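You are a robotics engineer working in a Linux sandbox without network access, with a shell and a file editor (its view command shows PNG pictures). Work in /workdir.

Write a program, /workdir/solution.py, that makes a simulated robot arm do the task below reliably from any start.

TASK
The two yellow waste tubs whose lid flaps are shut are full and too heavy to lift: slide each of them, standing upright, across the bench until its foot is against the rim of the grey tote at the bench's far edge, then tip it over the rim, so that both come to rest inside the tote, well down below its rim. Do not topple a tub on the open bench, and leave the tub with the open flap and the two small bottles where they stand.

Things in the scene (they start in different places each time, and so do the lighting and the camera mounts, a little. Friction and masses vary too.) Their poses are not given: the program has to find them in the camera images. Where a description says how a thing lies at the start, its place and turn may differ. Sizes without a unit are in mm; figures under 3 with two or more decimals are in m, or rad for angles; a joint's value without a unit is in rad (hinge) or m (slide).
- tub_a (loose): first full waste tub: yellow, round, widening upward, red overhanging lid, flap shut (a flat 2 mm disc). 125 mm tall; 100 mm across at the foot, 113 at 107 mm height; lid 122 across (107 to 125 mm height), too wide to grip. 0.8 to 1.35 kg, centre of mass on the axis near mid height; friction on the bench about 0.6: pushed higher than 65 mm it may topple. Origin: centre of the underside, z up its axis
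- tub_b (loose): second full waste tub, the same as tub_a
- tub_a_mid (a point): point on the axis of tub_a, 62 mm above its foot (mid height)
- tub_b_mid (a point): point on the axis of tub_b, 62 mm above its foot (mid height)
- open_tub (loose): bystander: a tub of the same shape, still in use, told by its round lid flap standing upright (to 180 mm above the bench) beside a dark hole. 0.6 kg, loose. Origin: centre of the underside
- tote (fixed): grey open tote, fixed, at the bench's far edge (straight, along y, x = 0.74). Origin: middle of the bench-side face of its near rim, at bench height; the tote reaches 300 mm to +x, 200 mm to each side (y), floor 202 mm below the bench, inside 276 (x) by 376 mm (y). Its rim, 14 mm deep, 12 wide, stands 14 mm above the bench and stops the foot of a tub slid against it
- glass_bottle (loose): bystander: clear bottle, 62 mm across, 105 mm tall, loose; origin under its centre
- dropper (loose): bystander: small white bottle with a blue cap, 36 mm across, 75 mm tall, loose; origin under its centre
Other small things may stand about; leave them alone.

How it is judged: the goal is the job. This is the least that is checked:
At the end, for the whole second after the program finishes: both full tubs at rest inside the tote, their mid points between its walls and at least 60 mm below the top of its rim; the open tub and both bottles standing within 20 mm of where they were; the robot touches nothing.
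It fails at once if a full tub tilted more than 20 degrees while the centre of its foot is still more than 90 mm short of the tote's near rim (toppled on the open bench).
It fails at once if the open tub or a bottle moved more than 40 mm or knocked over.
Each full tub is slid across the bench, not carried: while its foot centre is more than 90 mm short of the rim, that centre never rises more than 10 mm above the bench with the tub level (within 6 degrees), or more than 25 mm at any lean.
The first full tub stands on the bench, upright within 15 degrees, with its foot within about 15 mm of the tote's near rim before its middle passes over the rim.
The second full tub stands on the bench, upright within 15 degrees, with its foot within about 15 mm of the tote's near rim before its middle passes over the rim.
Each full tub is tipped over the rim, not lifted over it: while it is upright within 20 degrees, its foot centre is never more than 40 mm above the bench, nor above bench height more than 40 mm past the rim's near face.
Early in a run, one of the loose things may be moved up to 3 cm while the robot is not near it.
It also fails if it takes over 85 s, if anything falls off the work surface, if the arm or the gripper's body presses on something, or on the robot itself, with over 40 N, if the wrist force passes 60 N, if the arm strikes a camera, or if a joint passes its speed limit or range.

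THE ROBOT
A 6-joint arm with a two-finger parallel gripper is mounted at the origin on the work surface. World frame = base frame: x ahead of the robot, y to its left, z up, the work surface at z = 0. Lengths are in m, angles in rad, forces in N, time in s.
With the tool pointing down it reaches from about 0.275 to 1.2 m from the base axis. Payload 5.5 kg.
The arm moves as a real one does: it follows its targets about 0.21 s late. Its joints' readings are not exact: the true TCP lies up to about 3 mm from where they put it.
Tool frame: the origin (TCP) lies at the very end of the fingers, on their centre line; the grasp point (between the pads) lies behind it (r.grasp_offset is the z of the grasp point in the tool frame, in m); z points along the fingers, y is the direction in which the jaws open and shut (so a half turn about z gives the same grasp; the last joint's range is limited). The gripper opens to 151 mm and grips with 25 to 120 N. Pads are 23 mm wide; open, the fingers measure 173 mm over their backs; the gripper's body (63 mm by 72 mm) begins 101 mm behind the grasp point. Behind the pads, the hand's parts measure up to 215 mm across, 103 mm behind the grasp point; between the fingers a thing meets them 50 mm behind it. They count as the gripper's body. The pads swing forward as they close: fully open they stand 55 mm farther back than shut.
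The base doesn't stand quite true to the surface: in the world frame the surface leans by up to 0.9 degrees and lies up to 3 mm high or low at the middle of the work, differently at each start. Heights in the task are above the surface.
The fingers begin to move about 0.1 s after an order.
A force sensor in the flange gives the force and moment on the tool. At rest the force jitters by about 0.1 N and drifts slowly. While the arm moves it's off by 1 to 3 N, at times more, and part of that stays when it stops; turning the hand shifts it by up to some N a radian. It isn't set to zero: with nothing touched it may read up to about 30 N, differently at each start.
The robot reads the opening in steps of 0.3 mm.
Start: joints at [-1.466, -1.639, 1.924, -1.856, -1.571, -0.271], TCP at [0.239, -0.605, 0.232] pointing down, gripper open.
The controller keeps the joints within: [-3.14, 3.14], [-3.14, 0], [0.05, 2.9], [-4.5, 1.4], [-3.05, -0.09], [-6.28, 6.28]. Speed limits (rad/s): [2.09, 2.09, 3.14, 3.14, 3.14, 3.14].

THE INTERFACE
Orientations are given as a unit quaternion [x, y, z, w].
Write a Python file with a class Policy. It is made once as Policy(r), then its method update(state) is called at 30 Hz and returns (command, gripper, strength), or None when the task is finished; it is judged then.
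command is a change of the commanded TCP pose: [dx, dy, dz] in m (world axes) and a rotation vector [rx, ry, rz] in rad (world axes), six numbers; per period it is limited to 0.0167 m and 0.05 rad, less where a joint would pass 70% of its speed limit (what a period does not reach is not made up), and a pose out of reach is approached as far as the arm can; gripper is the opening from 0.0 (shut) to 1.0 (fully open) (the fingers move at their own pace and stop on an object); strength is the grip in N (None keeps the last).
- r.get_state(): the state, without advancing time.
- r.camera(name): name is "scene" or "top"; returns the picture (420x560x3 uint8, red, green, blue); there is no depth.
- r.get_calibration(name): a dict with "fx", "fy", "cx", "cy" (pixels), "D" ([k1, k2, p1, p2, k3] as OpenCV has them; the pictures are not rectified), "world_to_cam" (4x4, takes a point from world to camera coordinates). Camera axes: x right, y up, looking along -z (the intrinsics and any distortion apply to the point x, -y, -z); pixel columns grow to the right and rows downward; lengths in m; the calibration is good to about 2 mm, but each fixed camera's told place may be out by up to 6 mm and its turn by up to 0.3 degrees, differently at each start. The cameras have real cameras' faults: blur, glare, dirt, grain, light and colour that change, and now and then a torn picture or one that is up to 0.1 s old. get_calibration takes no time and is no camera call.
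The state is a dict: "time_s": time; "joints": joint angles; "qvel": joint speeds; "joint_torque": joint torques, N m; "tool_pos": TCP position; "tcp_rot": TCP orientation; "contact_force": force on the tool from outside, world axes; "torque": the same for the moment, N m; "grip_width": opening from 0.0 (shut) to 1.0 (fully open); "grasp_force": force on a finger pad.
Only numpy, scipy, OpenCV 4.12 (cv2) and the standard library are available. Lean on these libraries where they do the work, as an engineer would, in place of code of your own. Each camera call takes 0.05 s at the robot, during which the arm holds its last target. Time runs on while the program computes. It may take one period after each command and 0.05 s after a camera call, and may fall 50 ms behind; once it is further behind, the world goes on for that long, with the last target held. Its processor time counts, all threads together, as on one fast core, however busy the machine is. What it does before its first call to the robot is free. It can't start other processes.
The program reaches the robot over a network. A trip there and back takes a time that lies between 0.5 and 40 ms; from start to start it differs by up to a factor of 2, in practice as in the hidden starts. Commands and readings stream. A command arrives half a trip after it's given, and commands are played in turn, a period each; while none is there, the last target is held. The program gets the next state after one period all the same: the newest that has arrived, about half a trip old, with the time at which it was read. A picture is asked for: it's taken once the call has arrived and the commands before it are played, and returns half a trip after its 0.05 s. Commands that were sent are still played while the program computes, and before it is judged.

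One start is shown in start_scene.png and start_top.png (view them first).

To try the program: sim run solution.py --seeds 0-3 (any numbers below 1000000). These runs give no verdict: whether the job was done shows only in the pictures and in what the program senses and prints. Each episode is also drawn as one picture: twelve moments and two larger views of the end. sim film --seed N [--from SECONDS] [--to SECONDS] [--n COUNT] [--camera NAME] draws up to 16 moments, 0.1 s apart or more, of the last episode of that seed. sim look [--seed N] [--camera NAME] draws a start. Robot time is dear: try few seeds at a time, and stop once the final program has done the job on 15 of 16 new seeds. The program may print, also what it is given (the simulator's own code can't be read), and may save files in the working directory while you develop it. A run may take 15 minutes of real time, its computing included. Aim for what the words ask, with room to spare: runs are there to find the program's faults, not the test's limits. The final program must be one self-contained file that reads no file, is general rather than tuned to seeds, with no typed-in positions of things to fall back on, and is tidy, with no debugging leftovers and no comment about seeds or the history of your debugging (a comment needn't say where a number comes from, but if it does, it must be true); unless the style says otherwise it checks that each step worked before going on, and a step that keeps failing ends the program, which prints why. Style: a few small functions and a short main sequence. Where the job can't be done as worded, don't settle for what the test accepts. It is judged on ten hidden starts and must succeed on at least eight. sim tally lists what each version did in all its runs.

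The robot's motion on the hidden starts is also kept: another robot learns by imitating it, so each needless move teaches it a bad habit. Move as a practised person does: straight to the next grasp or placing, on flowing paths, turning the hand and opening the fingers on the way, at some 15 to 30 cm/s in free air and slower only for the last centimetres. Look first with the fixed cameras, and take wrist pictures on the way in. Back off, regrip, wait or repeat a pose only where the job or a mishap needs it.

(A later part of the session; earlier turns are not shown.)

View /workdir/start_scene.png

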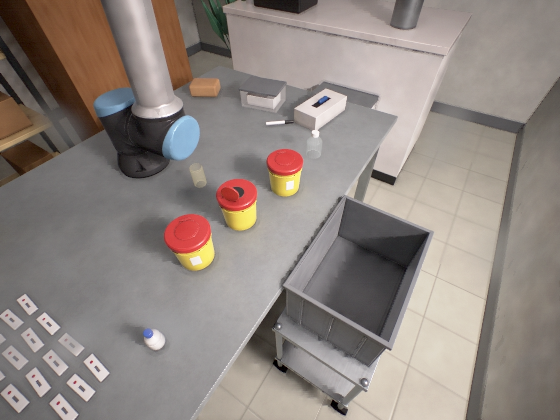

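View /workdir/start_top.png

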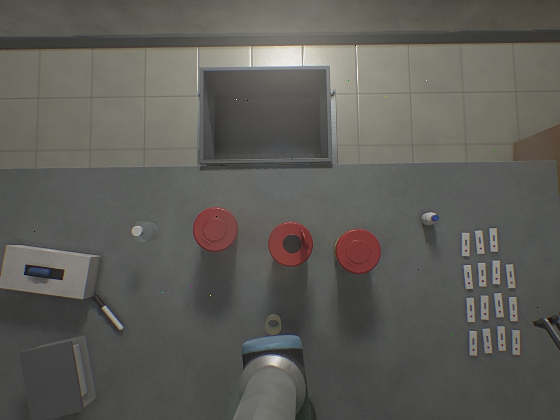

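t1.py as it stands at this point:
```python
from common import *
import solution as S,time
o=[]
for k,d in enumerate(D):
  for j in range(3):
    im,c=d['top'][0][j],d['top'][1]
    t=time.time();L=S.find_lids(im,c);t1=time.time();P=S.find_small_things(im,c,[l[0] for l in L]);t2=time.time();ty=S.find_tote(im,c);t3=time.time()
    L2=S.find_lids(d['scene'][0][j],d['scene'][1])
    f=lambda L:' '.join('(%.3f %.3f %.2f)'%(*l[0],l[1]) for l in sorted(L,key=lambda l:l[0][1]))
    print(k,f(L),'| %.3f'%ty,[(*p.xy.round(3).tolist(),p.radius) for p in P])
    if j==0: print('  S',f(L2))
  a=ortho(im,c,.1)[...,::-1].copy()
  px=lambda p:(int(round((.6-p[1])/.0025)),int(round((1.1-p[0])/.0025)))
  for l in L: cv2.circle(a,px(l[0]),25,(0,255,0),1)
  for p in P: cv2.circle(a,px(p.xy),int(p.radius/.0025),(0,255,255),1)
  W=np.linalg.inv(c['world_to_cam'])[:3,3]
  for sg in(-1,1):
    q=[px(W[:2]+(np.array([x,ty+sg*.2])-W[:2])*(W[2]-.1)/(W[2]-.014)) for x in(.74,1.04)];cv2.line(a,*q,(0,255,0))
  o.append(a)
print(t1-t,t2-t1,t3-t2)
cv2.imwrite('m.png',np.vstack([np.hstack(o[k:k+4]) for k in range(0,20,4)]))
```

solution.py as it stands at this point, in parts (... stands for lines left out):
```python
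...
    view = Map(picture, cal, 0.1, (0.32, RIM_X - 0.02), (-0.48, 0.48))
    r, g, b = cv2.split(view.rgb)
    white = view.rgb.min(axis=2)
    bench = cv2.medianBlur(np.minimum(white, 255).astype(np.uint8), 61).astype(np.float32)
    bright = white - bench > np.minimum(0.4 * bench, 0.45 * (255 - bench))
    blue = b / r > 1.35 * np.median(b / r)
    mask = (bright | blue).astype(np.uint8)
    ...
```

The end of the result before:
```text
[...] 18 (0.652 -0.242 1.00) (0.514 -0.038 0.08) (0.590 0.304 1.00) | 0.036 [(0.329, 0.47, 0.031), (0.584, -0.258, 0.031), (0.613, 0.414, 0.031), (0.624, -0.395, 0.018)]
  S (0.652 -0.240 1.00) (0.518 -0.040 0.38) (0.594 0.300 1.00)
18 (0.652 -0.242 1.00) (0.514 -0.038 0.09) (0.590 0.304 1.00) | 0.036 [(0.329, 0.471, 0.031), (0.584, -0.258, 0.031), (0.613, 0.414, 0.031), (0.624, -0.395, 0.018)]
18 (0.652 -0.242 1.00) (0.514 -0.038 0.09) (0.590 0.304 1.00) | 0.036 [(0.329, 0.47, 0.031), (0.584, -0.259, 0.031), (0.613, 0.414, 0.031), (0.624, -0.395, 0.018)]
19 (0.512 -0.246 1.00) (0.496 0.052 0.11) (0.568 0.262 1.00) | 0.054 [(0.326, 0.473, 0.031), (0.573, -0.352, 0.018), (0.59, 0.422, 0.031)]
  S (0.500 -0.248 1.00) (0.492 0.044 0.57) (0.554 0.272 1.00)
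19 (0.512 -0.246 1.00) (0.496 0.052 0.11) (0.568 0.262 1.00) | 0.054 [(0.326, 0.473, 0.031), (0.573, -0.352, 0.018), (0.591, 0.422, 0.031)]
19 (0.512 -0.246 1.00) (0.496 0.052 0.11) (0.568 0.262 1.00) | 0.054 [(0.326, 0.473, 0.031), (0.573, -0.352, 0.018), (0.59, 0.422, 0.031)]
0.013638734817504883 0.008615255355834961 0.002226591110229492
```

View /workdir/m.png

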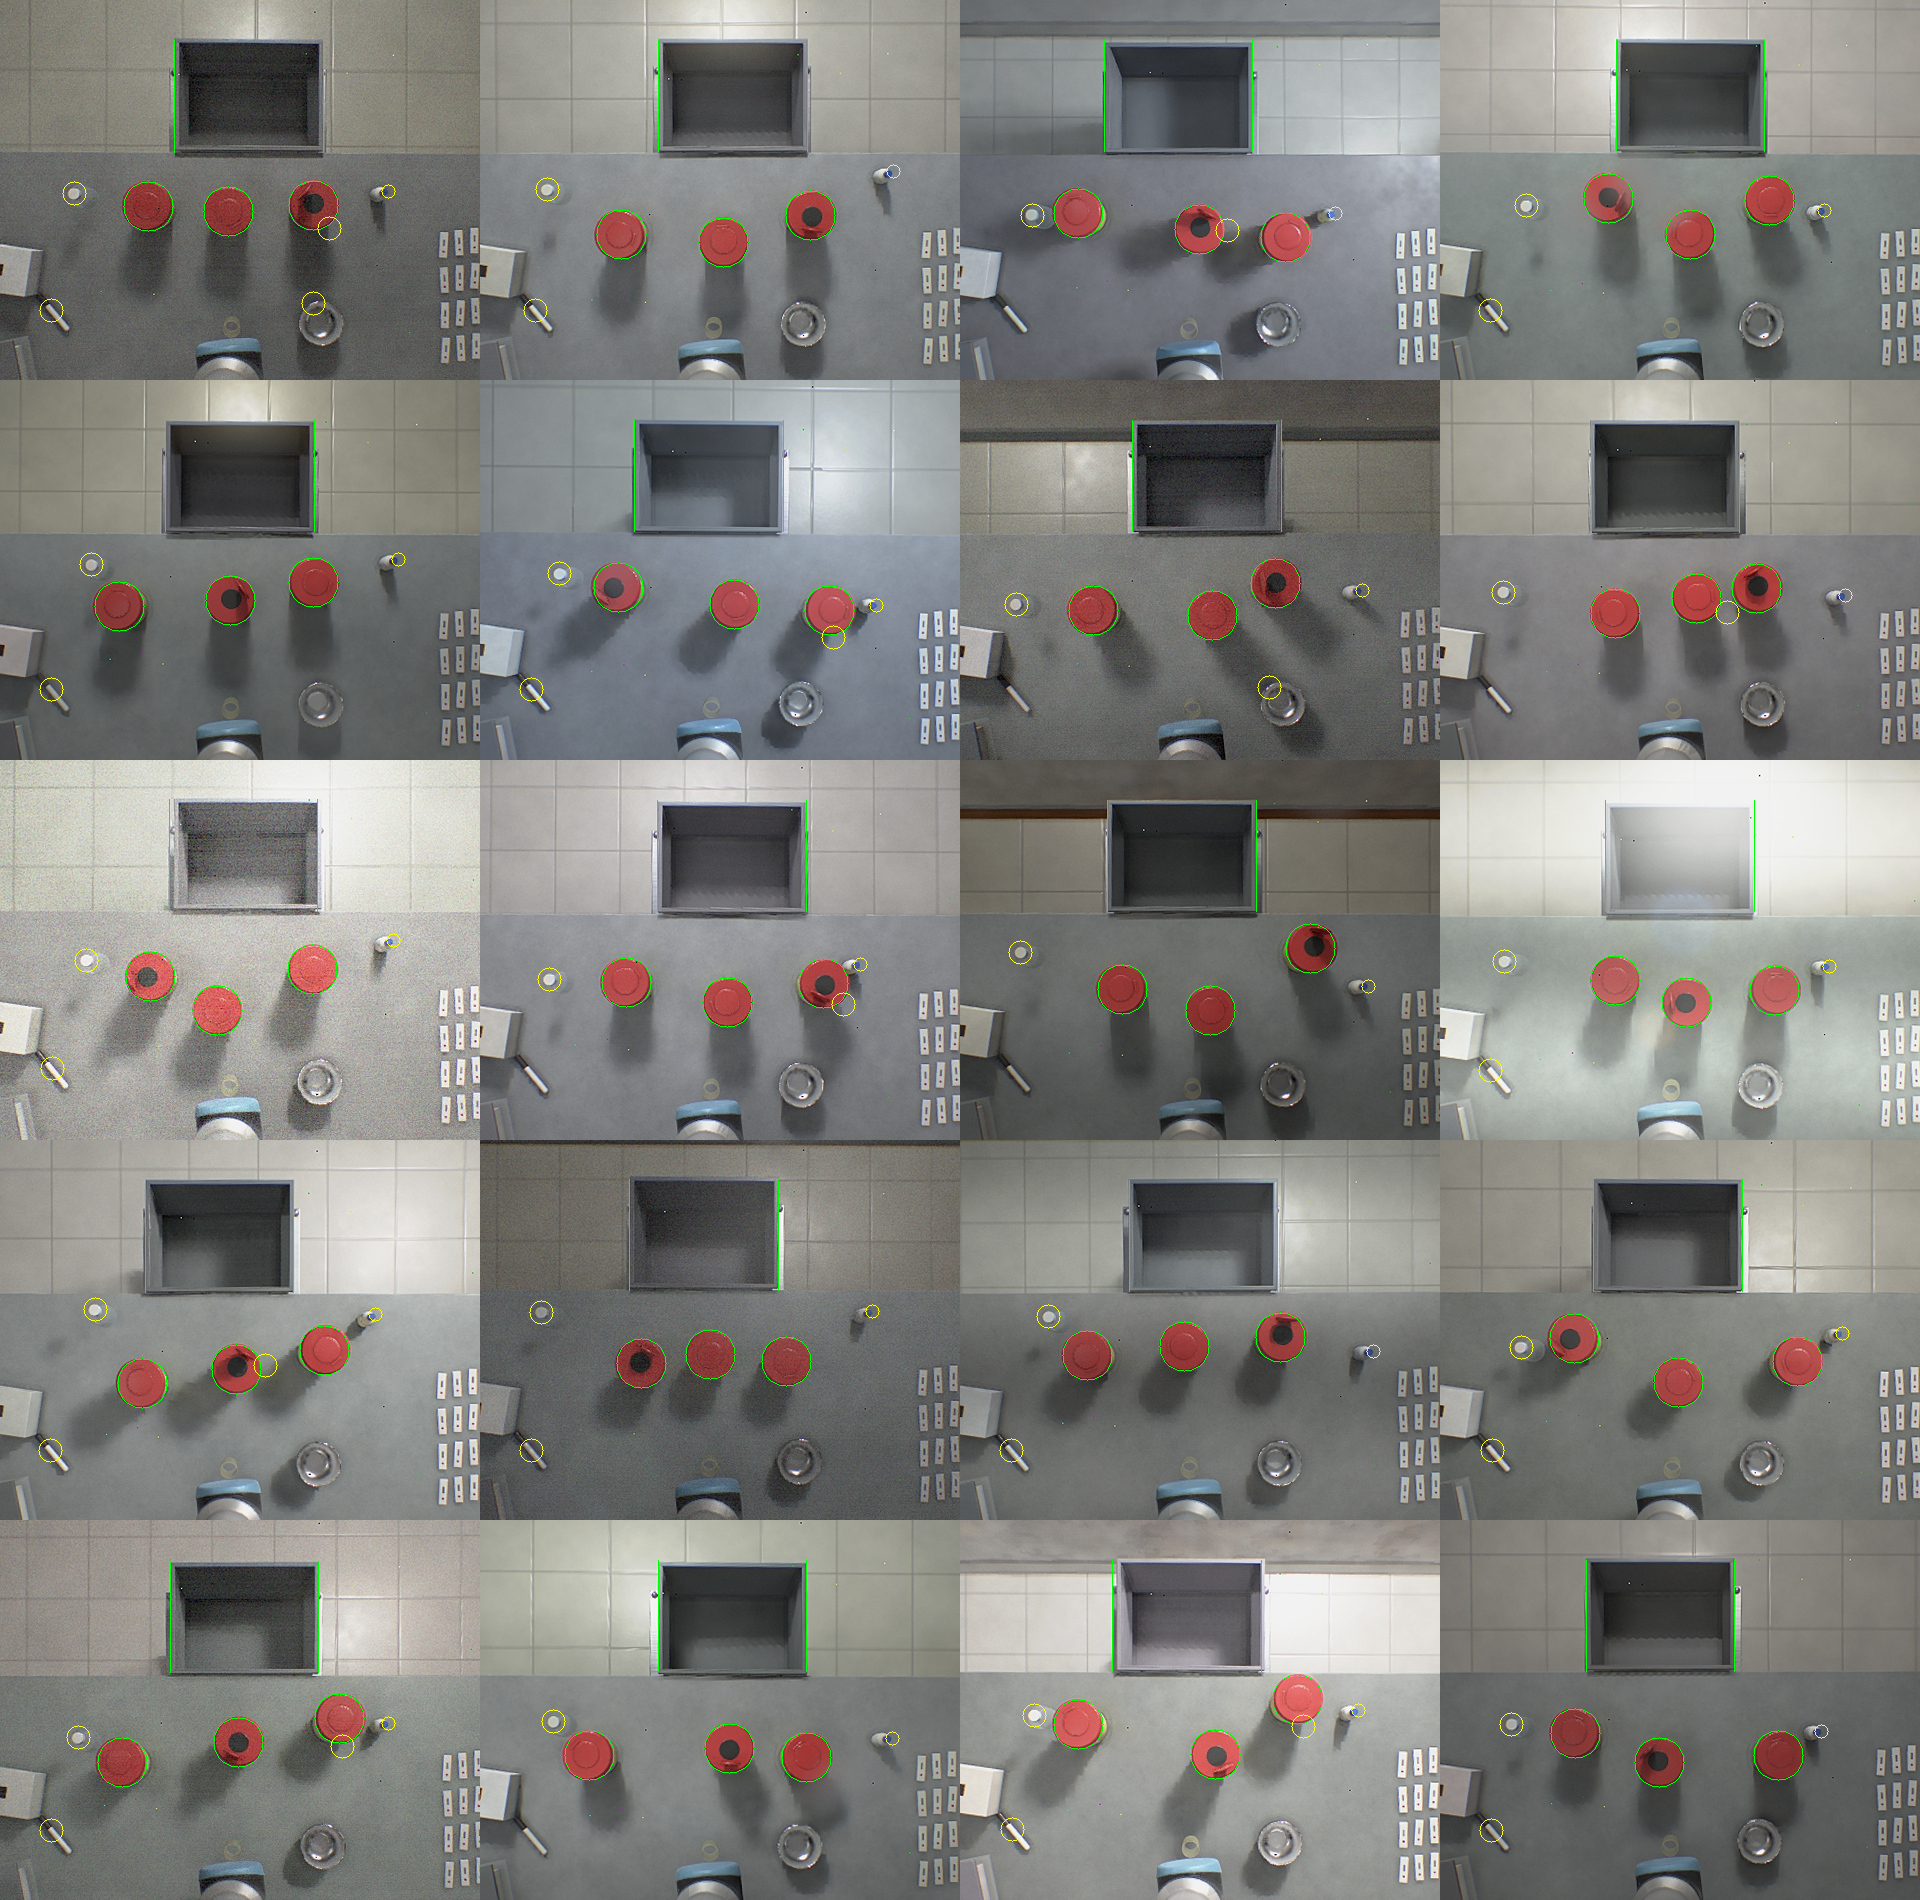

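```bash
cd /workdir; python3 - <<'E'
s=open('solution.py').read()
s=s.replace("""    bench = cv2.medianBlur(np.minimum(white, 255).astype(np.uint8), 61).astype(np.float32)
""","""    bench = cv2.medianBlur(np.clip(white, np.median(white), 255).astype(np.uint8), 61).astype(np.float32)
""")
s+='''

def plan_job(tubs, posts, tote_y, landed):
    """Slides for the tubs, in the best order, that end well apart so the tubs don't pile up."""
    offsets = np.array([-0.13, -0.115, -0.1, -0.08, -0.05, 0.05, 0.08, 0.1, 0.115, 0.13])
    near_wall = 100 * np.maximum(np.abs(offsets) - 0.1, 0) ** 2
    jobs = []
    for order in permutations(range(len(tubs))):
        options = [plan_slides(tubs[i], tote_y + offsets, posts + [Post(tubs[j], LID_R, TUB_H) for j in order[n + 1:]])
                   for n, i in enumerate(order)]
        for pick in product(range(len(offsets)), repeat=len(tubs)):
            ys = landed + [tote_y + offsets[k] for k in pick]
            crowding = 20 * max(0.2 - abs(ys[0] - ys[-1]), 0) ** 2
            cost = sum(o[k].cost + near_wall[k] for o, k in zip(options, pick)) + crowding + 0.1 * tubs[order[0]][1]
            jobs.append((cost, order[0], options[0][pick[0]]))
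    return min(jobs, key=lambda job: job[0])[1:]


def fork_pose(xy, yaw, back=0.0, z=PUSH_Z, tilt=TILT):
    """The hand pose that cradles a tub at xy, or stands `back` behind that."""
    return np.array([*(xy - (CRADLE + back) * heading(yaw)), z, yaw, tilt])


def tipping_arc(y):
    """Poses that turn a tub about the rim, the fingers creeping up its wall so they cannot jam."""
    share = np.linspace(0, 1, 16)
    lean = np.radians(72) * share
    behind, above = RIM_X - STOP_X + CRADLE, PUSH_Z - RIM_Z + 0.02 * share
    return [np.array([RIM_X - behind * np.cos(a) + h * np.sin(a), y, RIM_Z + behind * np.sin(a) + h * np.cos(a), 0, TILT])
            for a, h in zip(lean, above)]


# ---------------------------------------------------------------- moving

def tool_rotation(yaw, tilt):
    return Rotation.from_euler("ZYX", [yaw, -tilt, np.pi])


class Arm:
    """Turns hand poses into commands; a running mean rounds the corners and the changes of speed."""

    def __init__(self, state):
        self.state = state
        self.tcp, self.rotation = np.array(state["tool_pos"]), Rotation.from_quat(state["tcp_rot"])
        yaw, pitch, _ = self.rotation.as_euler("ZYX")
        self.pose = np.array([*(self.tcp + self.rotation.apply(NOSE)), yaw, -pitch])
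        self.recent = deque([self.pose] * 9, maxlen=9)
        self.spare = 0.0

    def step(self, pose):
        self.recent.append(pose)
        mean = np.mean(self.recent, axis=0)
        rotation = tool_rotation(*mean[3:])
        tcp = mean[:3] - rotation.apply(NOSE)
        command = np.r_[tcp - self.tcp, (rotation * self.rotation.inv()).as_rotvec()]
        self.tcp, self.rotation = tcp, rotation
        return command

    def move(self, poses, speed):
        for goal in poses:
            change = goal - self.pose
            duration = max(np.linalg.norm(change[:3]) / speed, np.linalg.norm(change[3:]) / TURN_SPEED, 1e-6)
            start, t = self.pose, DT - self.spare
            while t <= duration:
                self.pose = start + change * t / duration
                yield self.step(self.pose)
                t += DT
            self.pose, self.spare = goal, duration - (t - DT)

    def hold(self, seconds):
        for _ in range(round(seconds / DT)):
            yield self.step(self.pose)
'''
open('solution.py','w').write(s)
E
cat > exp1.py <<'E'

import pickle,time
class Policy:
    def __init__(s,r):
        s.r=r;s.arm=None;s.log=[];s.pics=[];s.ph=''
    def snap(s,n):
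        s.pics.append((n,s.arm.state['time_s'],s.r.camera('top'),s.r.camera('scene')))
    def main(s):
        arm=s.arm;cal=s.r.get_calibration('top');im=s.r.camera('top')
        L=find_lids(im,cal);ty=find_tote(im,cal)
        posts=find_small_things(im,cal,[l[0] for l in L])
        L.sort(key=lambda l:l[1]);posts+=[Post(L[0][0],LID_R,TUB_H),Post(L[0][0],FLAP_R,FLAP_H)]
        tubs=[l[0] for l in L[1:]];landed=[]
        print(L,ty)
        while tubs:
            i,sl=plan_job(tubs,posts,ty,landed);tub=tubs.pop(i);y=sl.xy[-1,1];landed.append(y)
            print(tub,y-ty,sl.cost,np.degrees(sl.yaw).round())
            s.ph='free'
            yield from arm.move([fork_pose(tub,sl.yaw[0],.04,TRAVEL_Z,TILT/2)],FREE_SPEED)
            s.snap('above')
            yield from arm.move([fork_pose(tub,sl.yaw[0],.032,.12),fork_pose(tub,sl.yaw[0],STANDOFF,PUSH_Z)],DOWN_SPEED)
            s.ph='slide'
            yield from arm.move([fork_pose(tub,sl.yaw[0])],TOUCH_SPEED*1.5)
            yield from arm.move([fork_pose(p,w) for p,w in zip(sl.xy-np.outer(np.linspace(0,1,15),[.004,0]),sl.yaw)],SLIDE_SPEED)
            s.ph='creep'
            yield from arm.move([fork_pose(np.array([STOP_X+.003,y]),0)],.01)
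            yield from arm.hold(.6)
            s.ph='tip'
            yield from arm.move(tipping_arc(y),TIP_SPEED)
            s.ph='up'
            yield from arm.move([np.array([RIM_X-.02,y,TRAVEL_Z,0,TILT])],FREE_SPEED)
            s.snap('up')
        yield from arm.hold(1.2)
        s.snap('end')
        pickle.dump((s.log,s.pics,cal,s.r.get_calibration('scene')),open('/workdir/log_%.3f.pkl'%ty,'wb'))
    def update(s,st):
        if s.arm is None: s.arm=Arm(st);s.g=s.main()
        s.arm.state=st
        c=next(s.g,None)
        s.log.append((st,s.arm.tcp,s.ph))
        return None if c is None else (c,GAP/FULL_GAP,STRENGTH)
E
cat solution.py exp1.py > dev.py; python3 t1.py | grep -v '^  S' | sed 's/.*|//' | awk 'NR%3==1'; sim run dev.py --seeds 1-2
```

```text
 -0.022 [(0.326, 0.473, 0.031), (0.617, 0.416, 0.031), (0.624, -0.369, 0.018)]
 -0.032 [(0.627, 0.432, 0.031), (0.671, -0.431, 0.018)]
 0.058 [(0.565, 0.422, 0.031), (0.567, -0.337, 0.018)]
 -0.026 [(0.325, 0.474, 0.031), (0.575, -0.361, 0.018), (0.586, 0.385, 0.031)]
 0.002 [(0.639, 0.372, 0.031), (0.653, -0.394, 0.018)]
 0.032 [(0.326, 0.473, 0.031), (0.538, -0.391, 0.018), (0.617, 0.402, 0.031)]
 -0.018 [(0.541, 0.461, 0.031), (0.575, -0.404, 0.018)]
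 0.042 [(0.562, -0.413, 0.018), (0.571, 0.443, 0.031)]
 -0.008 [(0.329, 0.471, 0.031), (0.601, 0.384, 0.031), (0.649, -0.382, 0.018)]
 -0.030 [(0.553, 0.427, 0.031), (0.591, -0.349, 0.018)]
 0.048 [(0.536, -0.42, 0.018), (0.62, 0.449, 0.031)]
 0.000 [(0.324, 0.474, 0.031), (0.586, -0.372, 0.018), (0.599, 0.438, 0.031)]
 0.054 [(0.664, -0.337, 0.018), (0.677, 0.363, 0.031)]
 0.044 [(0.325, 0.474, 0.031), (0.671, -0.379, 0.018), (0.67, 0.447, 0.031)]
 -0.010 [(0.325, 0.474, 0.031), (0.572, -0.434, 0.018), (0.659, 0.379, 0.031)]
 0.035 [(0.583, 0.398, 0.031), (0.618, -0.404, 0.018)]
 -0.012 [(0.557, 0.405, 0.031), (0.592, -0.37, 0.018)]
 -0.034 [(0.555, -0.43, 0.018), (0.597, 0.417, 0.031)]
 0.036 [(0.328, 0.47, 0.031), (0.613, 0.414, 0.031), (0.624, -0.395, 0.018)]
 0.054 [(0.326, 0.473, 0.031), (0.573, -0.352, 0.018), (0.59, 0.422, 0.031)]
0.013753175735473633 0.00910043716430664 0.0022819042205810547
seed 1: ran (18.74 s)
  peaks (forces smoothed over 0.04 s; joint_speed as a share of its limit): {'wrist_N': 5.47, 'joint_speed': 0.39}
  printed:
    [(array([0.528, 0.002]), np.float32(0.09018567)), (array([0.568, 0.304]), np.float32(1.0)), (array([ 0.508, -0.212]), np.float32(1.0))] 0.05800000000000022
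    [ 0.508 -0.212] -0.13 0.8366777068114712 [13. 13. 13. 12. 13. 19. 23. 25. 27. 27. 26. 23. 17.  8.  0.]
    [0.568 0.304] 0.11499999999999999 0.27982967729404307 [-15. -15. -17. -22. -26. -29. -31. -31. -31. -30. -28. -24. -17.  -6.
      -0.]
seed 2: stopped at 10.08 s: the force at the wrist passed 60 N (10.08 s, 0.05 s of it while the program computed)
  peaks (forces smoothed over 0.04 s; joint_speed as a share of its limit): {'wrist_N': 63.11, 'joint_speed': 0.47}
  printed:
    [(array([ 0.588, -0.182]), np.float32(0.098143235)), (array([0.572, 0.03 ]), np.float32(1.0)), (array([0.586, 0.23 ]), np.float32(1.0))] -0.021999999999999853
    [0.572 0.03 ] 0.05 0.11587494569318883 [-1. -1. -1. -1. -1. -1. -1. -1. -1. -1. -0. -0. -0. -0. -0.]
    [0.586 0.23 ] 0.13 0.20989634049615605 [-58. -58. -57. -55. -53. -50. -47. -43. -39. -34. -28. -22. -15.  -8.
      -0.]
seed 1 drawn, picture: /workdir/pics/film_23_1.png
seed 2 drawn, picture: /workdir/pics/film_23_2.png
2 run
```

View /workdir/pics/film_23_1.png

View /workdir/pics/film_23_2.png

```bash
cd /workdir; python3 -c "import matplotlib" ; python3 -c "
import pickle,numpy as np,cv2
log,pics,_,_=pickle.load(open('log_0.058.pkl','rb'))
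f0=log[0][0]['contact_force']
for st,c,ph in log[::3]:
  print('%.2f'%st['time_s'],ph,(c*1000).round(1),(st['tool_pos']*1000).round(1),(st['contact_force']-f0).round(1),round(st['grip_width']*151,1),round(st['grasp_force'],1))
cv2.imwrite('m.png',np.vstack([np.hstack([p[k][...,::-1] for p in pics[:4]]) for k in (2,3)]))
"
```

View /workdir/m.png

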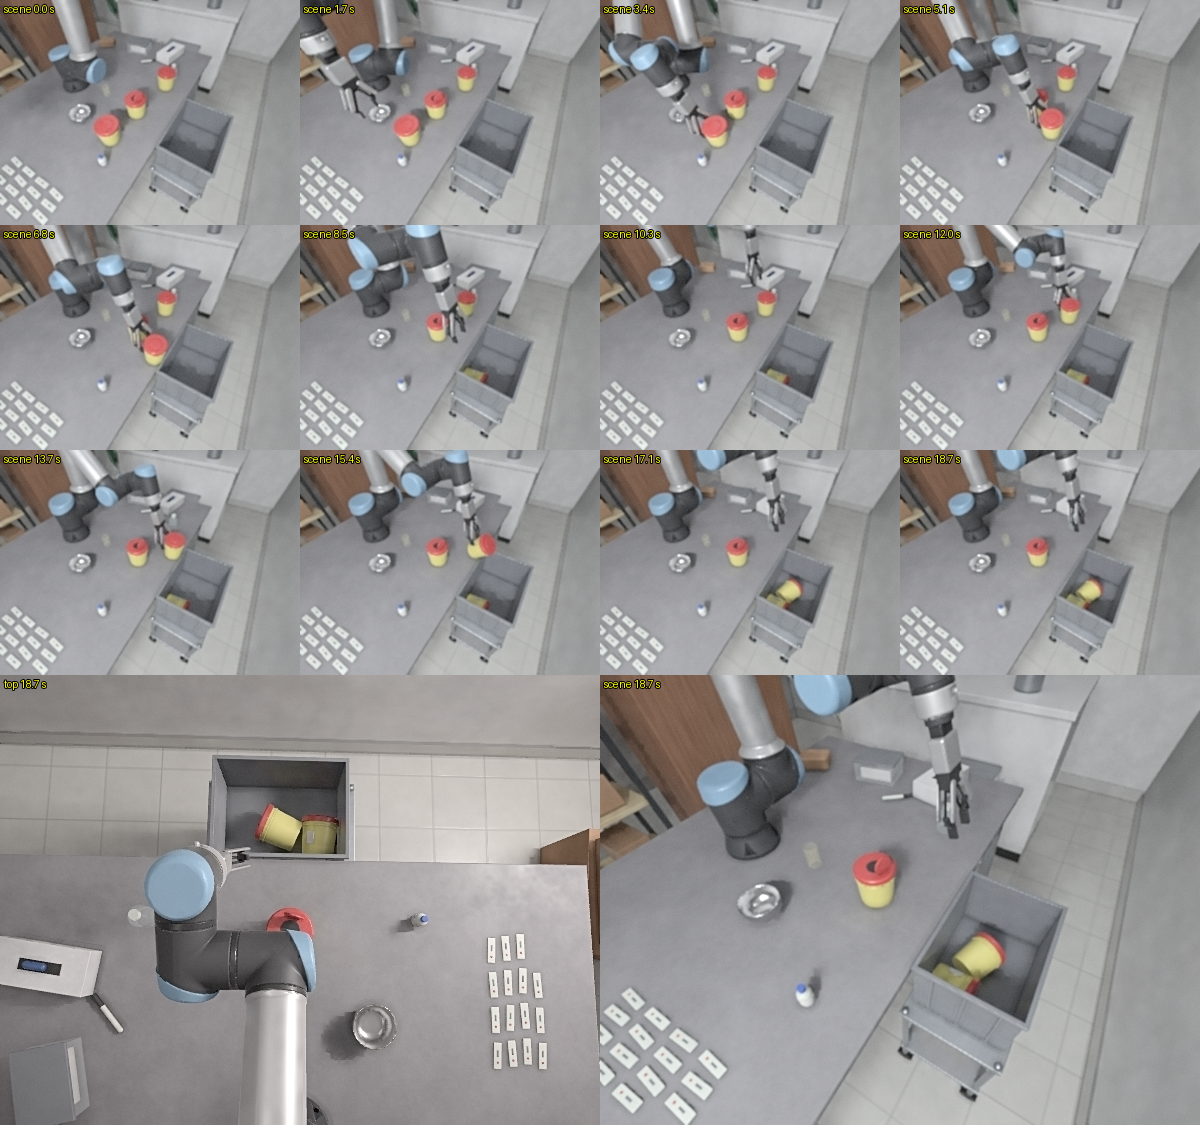

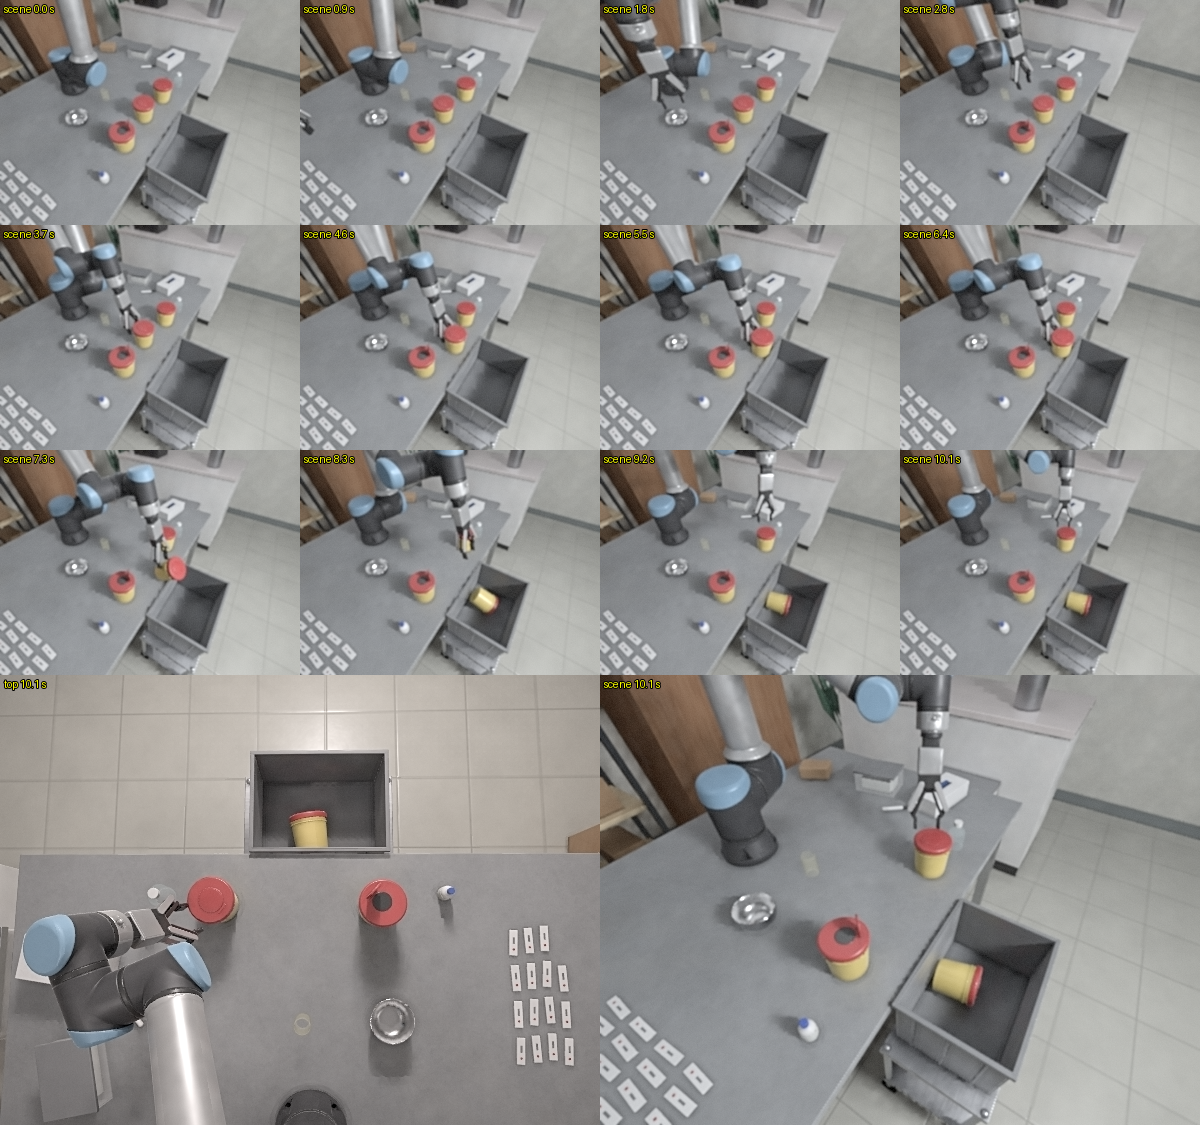

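```text
0.00 free [ 239.  -603.7  231.9] [ 238.6 -604.7  232. ] [0. 0. 0.] 151.0 0.0
0.16 free [ 243.  -594.9  231.3] [ 238.6 -604.6  232. ] [-0.1 -0.   0.2] 151.0 0.0
0.26 free [ 250.9 -577.3  230.1] [ 239.4 -602.8  231.9] [-0.3 -0.6 -0.3] 142.9 0.0
0.36 free [ 262.5 -552.1  228.3] [ 242.5 -596.   231.3] [-0.7 -1.4 -0.2] 129.7 0.0
0.46 free [ 274.6 -525.9  226.4] [ 248.9 -582.2  230.5] [-0.5 -1.1  0.2] 112.9 0.0
0.56 free [ 286.7 -499.8  224.5] [ 258.3 -562.2  229.3] [1.4 1.  1.2] 93.3 0.0
0.66 free [ 299.  -473.8  222.7] [ 269.4 -538.6  227.8] [ 1.5  1.  -0.7] 75.1 0.0
0.76 free [ 311.3 -447.8  220.8] [ 281.1 -513.6  226.1] [ 1.5  2.4 -1.4] 64.0 0.0
0.86 free [ 323.8 -421.9  218.9] [ 293.2 -488.   224.3] [ 0.8  2.6 -0.6] 64.0 0.0
0.96 free [ 336.3 -396.   217. ] [ 305.5 -462.2  222.4] [ 3.   2.8 -0.5] 64.0 0.0
1.06 free [ 349.  -370.1  215.2] [ 317.9 -436.3  220.5] [0.9 3.2 1.1] 64.0 0.0
1.16 free [ 361.8 -344.3  213.3] [ 330.4 -410.5  218.5] [ 1.1  3.7 -0.7] 64.0 0.0
1.26 free [ 374.7 -318.4  211.5] [ 343.  -384.6  216.6] [2.3 5.9 0.3] 64.0 0.0
1.36 free [ 387.6 -292.5  209.6] [ 355.8 -358.8  214.7] [2.7 5.9 1.3] 64.0 0.0
1.46 free [ 400.7 -266.7  207.7] [ 368.7 -333.   212.7] [ 2.6  7.7 -0.2] 64.0 0.0
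1.69 free [ 411.3 -246.7  201.6] [ 391.6 -286.   209.2] [1.2 7.  0.8] 64.0 0.0
1.79 free [ 418.1 -235.2  189.3] [ 398.7 -272.1  207.5] [0.3 8.5 2. ] 64.0 0.0
1.89 free [ 421.3 -232.   171. ] [ 406.8 -256.8  202.5] [1.5 8.6 3. ] 64.0 0.0
1.99 free [ 423.2 -231.6  150.8] [ 413.7 -244.8  192.8] [1.6 9.6 2.4] 64.0 0.0
2.09 free [ 425.3 -231.1  130.6] [ 418.4 -237.9  177.9] [1.9 9.3 1.7] 64.0 0.0
2.19 free [ 427.8 -230.5  110.5] [ 421.5 -234.4  159.9] [ 1.8 10.1  1.3] 64.0 0.0
2.29 free [ 431.  -229.8   90.7] [ 424.1 -232.7  140.6] [1.3 9.3 2.6] 64.0 0.0
2.39 free [ 434.7 -228.9   71.1] [ 426.8 -231.8  120.9] [0.5 9.  2.6] 64.0 0.0
2.49 slide [ 439.  -227.9   53.8] [ 429.8 -231.1  101.2] [0.1 9.2 1.8] 64.0 0.0
2.59 slide [ 444.4 -226.7   43. ] [ 433.3 -230.2   81.8] [-0.   9.4  1.5] 64.0 0.0
2.69 slide [ 451.1 -225.3   38.8] [ 437.3 -229.1   64.6] [-0.1  8.2  1.7] 64.0 0.0
2.79 slide [ 459.9 -224.4   38.8] [ 442.1 -227.7   52. ] [-0.4  8.8  1.7] 64.0 0.0
2.89 slide [ 470.2 -223.7   38.8] [ 448.2 -226.2   44.6] [-0.8  8.9  1.5] 64.0 0.0
2.99 slide [ 481.7 -222.3   38.8] [ 456.  -225.2   41.3] [-1.8  8.7  2.5] 64.0 1.0
3.09 slide [ 493.1 -219.    38.8] [ 465.3 -224.5   40. ] [-3.2  7.2  2.5] 64.0 1.3
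3.19 slide [ 503.8 -214.1   38.8] [ 475.8 -223.2   39.5] [-1.9  6.6  2.7] 64.0 1.1
3.29 slide [ 514.3 -208.2   38.8] [ 486.7 -220.4   39.1] [-2.3  7.5  2.8] 64.0 1.3
3.39 slide [ 524.6 -202.4   38.8] [ 497.5 -216.4   39. ] [-2.2  6.7  2.8] 64.0 1.3
3.49 slide [ 534.8 -196.4   38.8] [ 508.1 -211.3   39. ] [-2.1  6.9  1.2] 64.0 1.2
3.59 slide [ 544.6 -189.7   38.8] [ 518.6 -205.7   38.9] [-2.1  7.3  0.4] 64.0 1.2
3.69 slide [ 553.7 -182.1   38.8] [ 528.8 -199.8   38.9] [-2.4  6.9 -0.1] 64.0 1.1
3.79 slide [ 562.3 -173.8   38.8] [ 538.7 -193.3   38.9] [-1.1  7.5  0.2] 64.0 1.1
3.89 slide [ 570.4 -165.1   38.8] [ 548.1 -186.2   38.8] [-2.   7.2 -0.2] 64.0 1.1
3.99 slide [ 578.1 -155.9   38.8] [ 557.  -178.3   38.8] [-2.7  7.6 -0.6] 64.0 1.1
4.09 slide [ 585.4 -146.4   38.8] [ 565.4 -169.9   38.7] [-1.6  7.6 -0.9] 64.0 1.1
4.19 slide [ 592.5 -136.7   38.8] [ 573.4 -161.    38.7] [-2.1  7.1 -0.6] 64.0 1.1
4.29 slide [ 599.3 -126.7   38.8] [ 580.9 -151.8   38.7] [-1.7  8.  -0.2] 64.0 1.1
4.39 slide [ 605.7 -116.4   38.8] [ 588.2 -142.2   38.6] [-1.9  7.4  0.3] 64.0 1.1
4.49 slide [ 611.8 -106.    38.8] [ 595.1 -132.3   38.6] [-1.6  8.2 -0.2] 64.0 1.1
4.59 slide [617.2 -95.9  38.8] [ 601.8 -122.3   38.5] [-1.7  7.1  0. ] 64.0 1.1
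4.69 slide [622.5 -86.3  38.8] [ 608.  -112.    38.4] [-0.7  6.6 -1. ] 64.0 1.1
4.79 creep [627.6 -78.5  38.8] [ 613.7 -102.1   38.3] [-1.4  5.6 -0.7] 64.0 1.1
4.89 creep [631.5 -73.8  38.8] [619.1 -92.4  38.2] [-0.7  7.  -0.5] 64.0 1.0
4.99 creep [633.8 -72.   38.8] [624.1 -84.1  38.2] [-0.9  6.7  0.3] 64.0 1.0
5.09 creep [634.8 -72.   38.8] [628.3 -78.1  38.2] [-0.6  7.4 -0.1] 64.0 1.0
5.19 creep [635.8 -72.   38.8] [631.2 -74.6  38.3] [-0.8  7.5  0.1] 64.0 1.1
5.29 creep [636.8 -72.   38.8] [633.  -72.9  38.3] [-1.4  7.2 -0.8] 64.0 1.2
5.39 creep [637.8 -72.   38.8] [634.4 -72.3  38.3] [-1.5  7.3 -0.9] 64.0 1.2
5.49 creep [638.8 -72.   38.8] [635.6 -72.   38.3] [-1.2  7.3 -0.8] 64.0 1.2
5.59 creep [639.8 -72.   38.8] [636.7 -71.9  38.4] [-1.4  7.6 -0.8] 64.0 1.2
5.69 creep [640.6 -72.   38.8] [637.7 -71.9  38.4] [-1.6  7.4 -0.8] 64.0 1.2
5.79 creep [641.2 -72.   38.8] [638.7 -71.8  38.4] [-1.5  7.4 -0.7] 64.0 1.2
5.89 creep [641.4 -72.   38.8] [639.6 -71.8  38.4] [-1.6  7.5 -1. ] 64.0 1.2
5.99 creep [641.4 -72.   38.8] [640.2 -71.8  38.4] [-2.1  7.5 -0.8] 64.0 1.2
6.09 creep [641.4 -72.   38.8] [640.6 -71.8  38.4] [-1.5  7.7 -0.8] 64.0 1.2
6.19 creep [641.4 -72.   38.8] [640.8 -71.8  38.4] [-1.6  7.7 -0.9] 64.0 1.2
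6.29 tip [640.9 -72.   39.3] [640.8 -71.8  38.4] [-1.7  7.9 -0.8] 64.0 1.2
6.39 tip [641.2 -72.   42.6] [640.8 -71.8  38.4] [-1.5  7.8 -0.5] 64.0 1.1
6.49 tip [643.1 -72.   48.9] [640.7 -71.9  39.2] [-0.9  7.3 -0.8] 64.0 1.0
6.59 tip [647.2 -72.   57.5] [640.8 -71.8  41.6] [-1.4  7.5 -2. ] 64.0 1.5
6.69 tip [652.6 -72.   65.9] [642.2 -71.7  46.4] [-2.2  7.2 -1.2] 64.0 1.5
6.79 tip [658.8 -72.   73.7] [645.2 -71.7  53. ] [-2.7  7.9 -3.8] 64.0 2.3
6.89 tip [665.7 -72.   80.9] [649.8 -71.8  60.7] [-2.4  7.3 -2.4] 64.0 2.0
6.99 tip [673.2 -72.   87.4] [655.4 -71.8  68.5] [-2.1  7.8 -1.4] 64.0 1.7
7.09 tip [681.3 -72.   93.1] [661.9 -71.9  76. ] [-2.2  8.2 -0.7] 64.0 1.4
7.19 tip [690.  -72.   98.1] [669.1 -71.9  82.9] [-2.   8.1 -0.1] 64.0 1.1
7.29 tip [699.1 -72.  102.2] [677.  -72.   89.1] [-1.4  7.   0.7] 64.0 0.9
7.39 tip [708.5 -72.  105.4] [685.4 -72.   94.6] [-1.1  7.3  1.1] 64.0 0.5
7.49 tip [718.2 -72.  107.8] [694.3 -72.1  99.3] [0.  7.8 2.3] 64.0 0.2
7.59 tip [728.  -72.  109.2] [703.5 -72.1 103. ] [0.3 7.5 1.5] 64.0 0.0
7.69 tip [738.  -72.  109.7] [713.  -72.1 106. ] [0.1 7.1 1.9] 64.0 0.0
7.79 up [746.1 -72.  111.6] [722.7 -72.1 107.9] [-0.1  7.1  2.5] 64.0 0.0
7.89 up [747.1 -72.  122. ] [732.6 -72.1 109.4] [0.4 8.1 4. ] 64.0 1.1
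7.99 up [740.5 -72.  141.5] [740.  -72.1 112. ] [2.3 7.1 1.6] 64.0 0.6
8.09 free [728.2 -71.9 168.1] [742.9 -72.  120. ] [1.7 7.7 0.2] 64.0 0.0
8.32 free [714.9 -65.9 189.1] [735.5 -72.2 151.4] [1.1 7.9 0.8] 64.0 0.0
8.43 free [700.8 -51.3 201. ] [729.3 -71.2 163.8] [1.4 6.5 0.9] 64.0 0.0
8.53 free [685.9 -28.  204. ] [719.8 -66.3 179.4] [0.9 6.2 1.6] 64.0 0.0
8.62 free [670.7  -1.9 204.1] [707.8 -54.8 192.1] [1.5 6.8 2.8] 64.0 0.0
8.72 free [655.5  24.2 204.2] [694.  -36.2 199.1] [1.3 6.2 1.8] 64.0 0.0
8.82 free [640.3  50.3 204.3] [679.4 -13.2 202.2] [1.4 5.7 1.8] 64.0 0.0
8.93 free [625.1  76.4 204.3] [664.5  11.6 203.5] [0.3 7.2 0.9] 64.0 0.0
9.03 free [609.9 102.5 204.4] [649.4  37.2 204. ] [1.  6.1 1. ] 64.0 0.0
9.12 free [594.7 128.6 204.5] [634.3  63.1 204.2] [1.  7.2 2.3] 64.0 0.0
9.22 free [579.6 154.7 204.6] [619.2  89.2 204.4] [2.8 6.9 1.8] 64.0 0.0
9.32 free [564.4 180.8 204.7] [604.  115.2 204.5] [1.1 6.6 1.7] 64.0 0.0
9.43 free [549.2 206.9 204.8] [588.9 141.3 204.5] [1.4 6.9 1.3] 64.0 0.0
9.53 free [534.1 233.  204.9] [573.7 167.3 204.6] [0.9 6.6 0.8] 64.0 0.0
9.62 free [518.9 259.1 205. ] [558.6 193.4 204.7] [1.6 5.4 2.1] 64.0 0.0
9.72 free [503.8 285.3 205.1] [543.4 219.5 204.8] [2.4 5.4 0.9] 64.0 0.0
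9.95 free [490.6 308.2 202.8] [513.7 269.9 205.1] [1.5 6.9 0.6] 64.0 0.0
10.05 free [483.2 322.3 193.7] [505.5 283.5 204.9] [3.7 5.8 2.4] 64.0 0.0
10.15 free [481.5 327.5 177.9] [496.8 299.2 202.6] [2.3 6.  3.1] 64.0 0.0
10.25 free [483.4 327.  157.6] [489.6 312.7 195.7] [2.  6.9 3.1] 64.0 0.0
10.35 free [485.4 326.5 137.4] [486.  320.9 183.1] [2.  6.2 2.9] 64.0 0.0
10.45 free [487.7 325.8 117.3] [485.3 324.6 166.1] [1.5 6.6 3.5] 64.0 0.0
10.55 free [490.6 325.   97.4] [486.2 325.9 147.1] [1.1 5.4 1.4] 64.0 0.0
10.65 free [494.1 324.1  77.7] [487.9 326.1 127.4] [1.1 6.3 1.4] 64.0 0.0
10.75 slide [498.1 323.   58.9] [490.3 325.6 107.7] [0.5 6.7 1.1] 64.0 0.0
10.85 slide [503.  321.7  45.9] [493.4 324.8  88.2] [-0.1  7.4  2.6] 64.0 0.0
10.95 slide [509.1 320.   39.5] [496.9 323.8  70. ] [1.  7.1 2.4] 64.0 0.0
11.05 slide [516.8 317.1  38.8] [501.2 322.4  55.7] [-0.   6.4  1.9] 64.0 0.0
11.15 slide [525.6 312.7  38.8] [506.5 320.6  46.4] [0.9 6.3 0.8] 64.0 0.0
11.25 slide [535.4 307.   38.8] [513.3 318.1  42. ] [0.8 6.7 1.7] 64.0 0.0
11.35 slide [545.6 300.9  38.8] [521.4 314.4  40.1] [0.9 7.2 1.5] 64.0 0.0
11.45 slide [555.4 294.3  38.8] [530.5 309.7  39.4] [-1.6  6.7  3.8] 64.0 1.3
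11.55 slide [564.7 287.   38.8] [540.3 304.1  39.2] [-1.3  7.6  4.9] 64.0 1.3
11.65 slide [573.1 278.6  38.8] [550.  297.9  39.1] [-0.9  7.   3.7] 64.0 1.2
11.75 slide [580.8 269.6  38.8] [559.4 290.9  39. ] [-0.5  7.5  3.3] 64.0 1.2
11.85 slide [587.9 260.   38.8] [568.1 283.   39. ] [-1.   7.4  4. ] 64.0 1.2
11.95 slide [594.5 250.   38.8] [576.2 274.5  38.9] [0.2 7.1 3.1] 64.0 1.1
12.05 slide [600.7 239.6  38.8] [583.7 265.3  38.9] [0.4 7.1 2.5] 64.0 1.1
12.15 slide [606.4 229.   38.8] [590.6 255.6  38.8] [-0.   7.3  1.8] 64.0 1.1
12.25 slide [611.7 218.   38.8] [597.1 245.5  38.8] [-0.2  7.5  2.2] 64.0 1.1
12.35 slide [616.4 207.1  38.8] [603.  235.   38.8] [0.4 6.9 1.6] 64.0 1.1
12.45 slide [620.2 197.1  38.8] [608.6 224.2  38.7] [0.2 7.7 2.7] 64.0 1.1
12.55 slide [623.6 188.2  38.8] [613.4 213.5  38.6] [0.6 7.5 3.6] 64.0 1.0
12.65 creep [627.5 180.6  38.8] [617.7 203.3  38.5] [-0.2  7.7  4.1] 64.0 1.0
12.75 creep [630.8 175.6  38.8] [621.5 193.9  38.4] [-1.5  6.8  4.1] 64.0 0.9
12.85 creep [633.4 173.2  38.8] [625.2 185.9  38.5] [-0.5  8.1  3.2] 64.0 0.9
12.95 creep [634.5 173.   38.8] [628.6 179.9  38.5] [-0.4  7.8  3.8] 64.0 0.9
13.05 creep [635.5 173.   38.8] [631.3 176.1  38.6] [-1.1  8.1  2.7] 64.0 0.9
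13.15 creep [636.5 173.   38.8] [633.1 174.3  38.6] [-1.4  8.1  2.5] 64.0 1.0
13.25 creep [637.5 173.   38.8] [634.4 173.5  38.6] [-1.   8.4  2.3] 64.0 1.0
13.35 creep [638.5 173.   38.8] [635.6 173.2  38.6] [-1.1  7.9  2.1] 64.0 1.1
13.45 creep [639.5 173.   38.8] [636.6 173.1  38.6] [-1.5  7.5  2.2] 64.0 1.1
13.55 creep [640.4 173.   38.8] [637.6 173.1  38.6] [-1.4  7.9  2. ] 64.0 1.1
13.65 creep [641.1 173.   38.8] [638.6 173.   38.6] [-1.2  7.7  1.6] 64.0 1.1
13.75 creep [641.4 173.   38.8] [639.6 173.   38.6] [-1.3  7.8  1.7] 64.0 1.1
13.85 creep [641.4 173.   38.8] [640.3 173.   38.6] [-1.3  8.   1.2] 64.0 1.1
13.95 creep [641.4 173.   38.8] [640.7 173.   38.6] [-1.6  7.9  1.3] 64.0 1.1
14.05 creep [641.4 173.   38.8] [640.9 173.   38.6] [-1.4  7.9  1.5] 64.0 1.1
14.15 tip [641. 173.  39.] [641.  173.   38.6] [-1.4  7.8  1.4] 64.0 1.1
14.25 tip [641.  173.   41.5] [641.  173.   38.6] [-1.4  7.9  1.6] 64.0 1.0
14.35 tip [642.4 173.   47. ] [640.8 173.   39. ] [-0.4  7.7  0.5] 64.0 0.5
14.45 tip [645.9 173.   55.2] [640.9 173.   40.9] [-1.7  8.1 -0.8] 64.0 0.9
14.55 tip [651.1 173.   63.7] [641.7 173.   44.9] [-1.7  7.9 -1.4] 64.0 1.1
14.65 tip [657.  173.   71.7] [644.3 173.   51.2] [-3.   7.3 -2.7] 64.0 2.0
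14.75 tip [663.7 173.   79. ] [648.4 173.   58.6] [-2.2  7.5 -2.1] 64.0 1.7
14.85 tip [671.1 173.   85.7] [653.8 173.1  66.5] [-2.4  7.9 -0.2] 64.0 1.5
14.95 tip [679.1 173.   91.7] [660.1 173.   74. ] [-2.5  7.1 -0.6] 64.0 1.3
15.05 tip [687.6 173.   96.8] [667.1 173.1  81.1] [-2.1  8.   0.5] 64.0 1.0
15.15 tip [696.6 173.  101.2] [674.8 173.   87.5] [-1.6  7.1  0.6] 64.0 0.8
15.25 tip [705.9 173.  104.6] [683.1 173.   93.2] [-0.9  7.7  0.8] 64.0 0.5
15.35 tip [715.5 173.  107.2] [691.9 173.   98.1] [0.3 7.2 1.9] 64.0 0.3
15.45 tip [725.4 173.  108.9] [701.1 173.  102.2] [-0.1  7.3  2. ] 64.0 0.0
15.55 tip [735.3 173.  109.7] [710.5 173.  105.3] [-0.1  7.8  1.8] 64.0 0.0
15.65 up [744.6 173.  110.3] [720.1 173.  107.5] [0.  7.7 1.6] 64.0 0.0
15.75 up [747.6 173.  118.3] [730.  173.1 109. ] [-1.3  9.3  5.4] 64.0 2.1
15.85 up [743.1 173.  135.3] [738.5 173.  111.1] [1.1 7.5 2.5] 64.0 0.5
15.95 up [731.6 173.  160.9] [742.7 172.9 117. ] [1.8 7.1 0.3] 64.0 0.0
16.18 up [720.7 173.  184.3] [736.5 173.  148.9] [0.1 8.5 2.9] 64.0 0.0
16.27 up [714.  173.  198.6] [731.4 173.  160.2] [1.5 8.4 0.3] 64.0 0.0
16.38 up [711.5 173.  203.8] [724.9 173.  175.4] [0.7 7.4 2.2] 64.0 0.0
16.48 up [711.5 173.  203.8] [718.9 173.  189.1] [-0.3  7.7  1.8] 64.0 0.0
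16.57 up [711.5 173.  203.8] [715.1 173.  197.5] [0.5 7.9 2.3] 64.0 0.0
16.68 up [711.5 173.  203.8] [713.1 173.  201.3] [0.2 7.4 2.1] 64.0 0.0
16.77 up [711.5 173.  203.8] [712.2 173.  202.8] [0.8 7.4 1.6] 64.0 0.0
16.88 up [711.5 173.  203.8] [711.8 173.  203.5] [0.7 7.5 1.5] 64.0 0.0
16.98 up [711.5 173.  203.8] [711.6 173.  203.7] [0.7 7.5 1.4] 64.0 0.0
17.07 up [711.5 173.  203.8] [711.6 173.  203.8] [0.8 7.3 1.4] 64.0 0.0
17.18 up [711.5 173.  203.8] [711.6 173.  203.8] [0.7 7.6 1.4] 64.0 0.0
17.27 up [711.5 173.  203.8] [711.5 173.  203.8] [0.6 7.7 1.8] 64.0 0.0
Traceback (most recent call last):
  File "<string>", line 1, in <module>
    import matplotlib
ModuleNotFoundError: No module named 'matplotlib'
```

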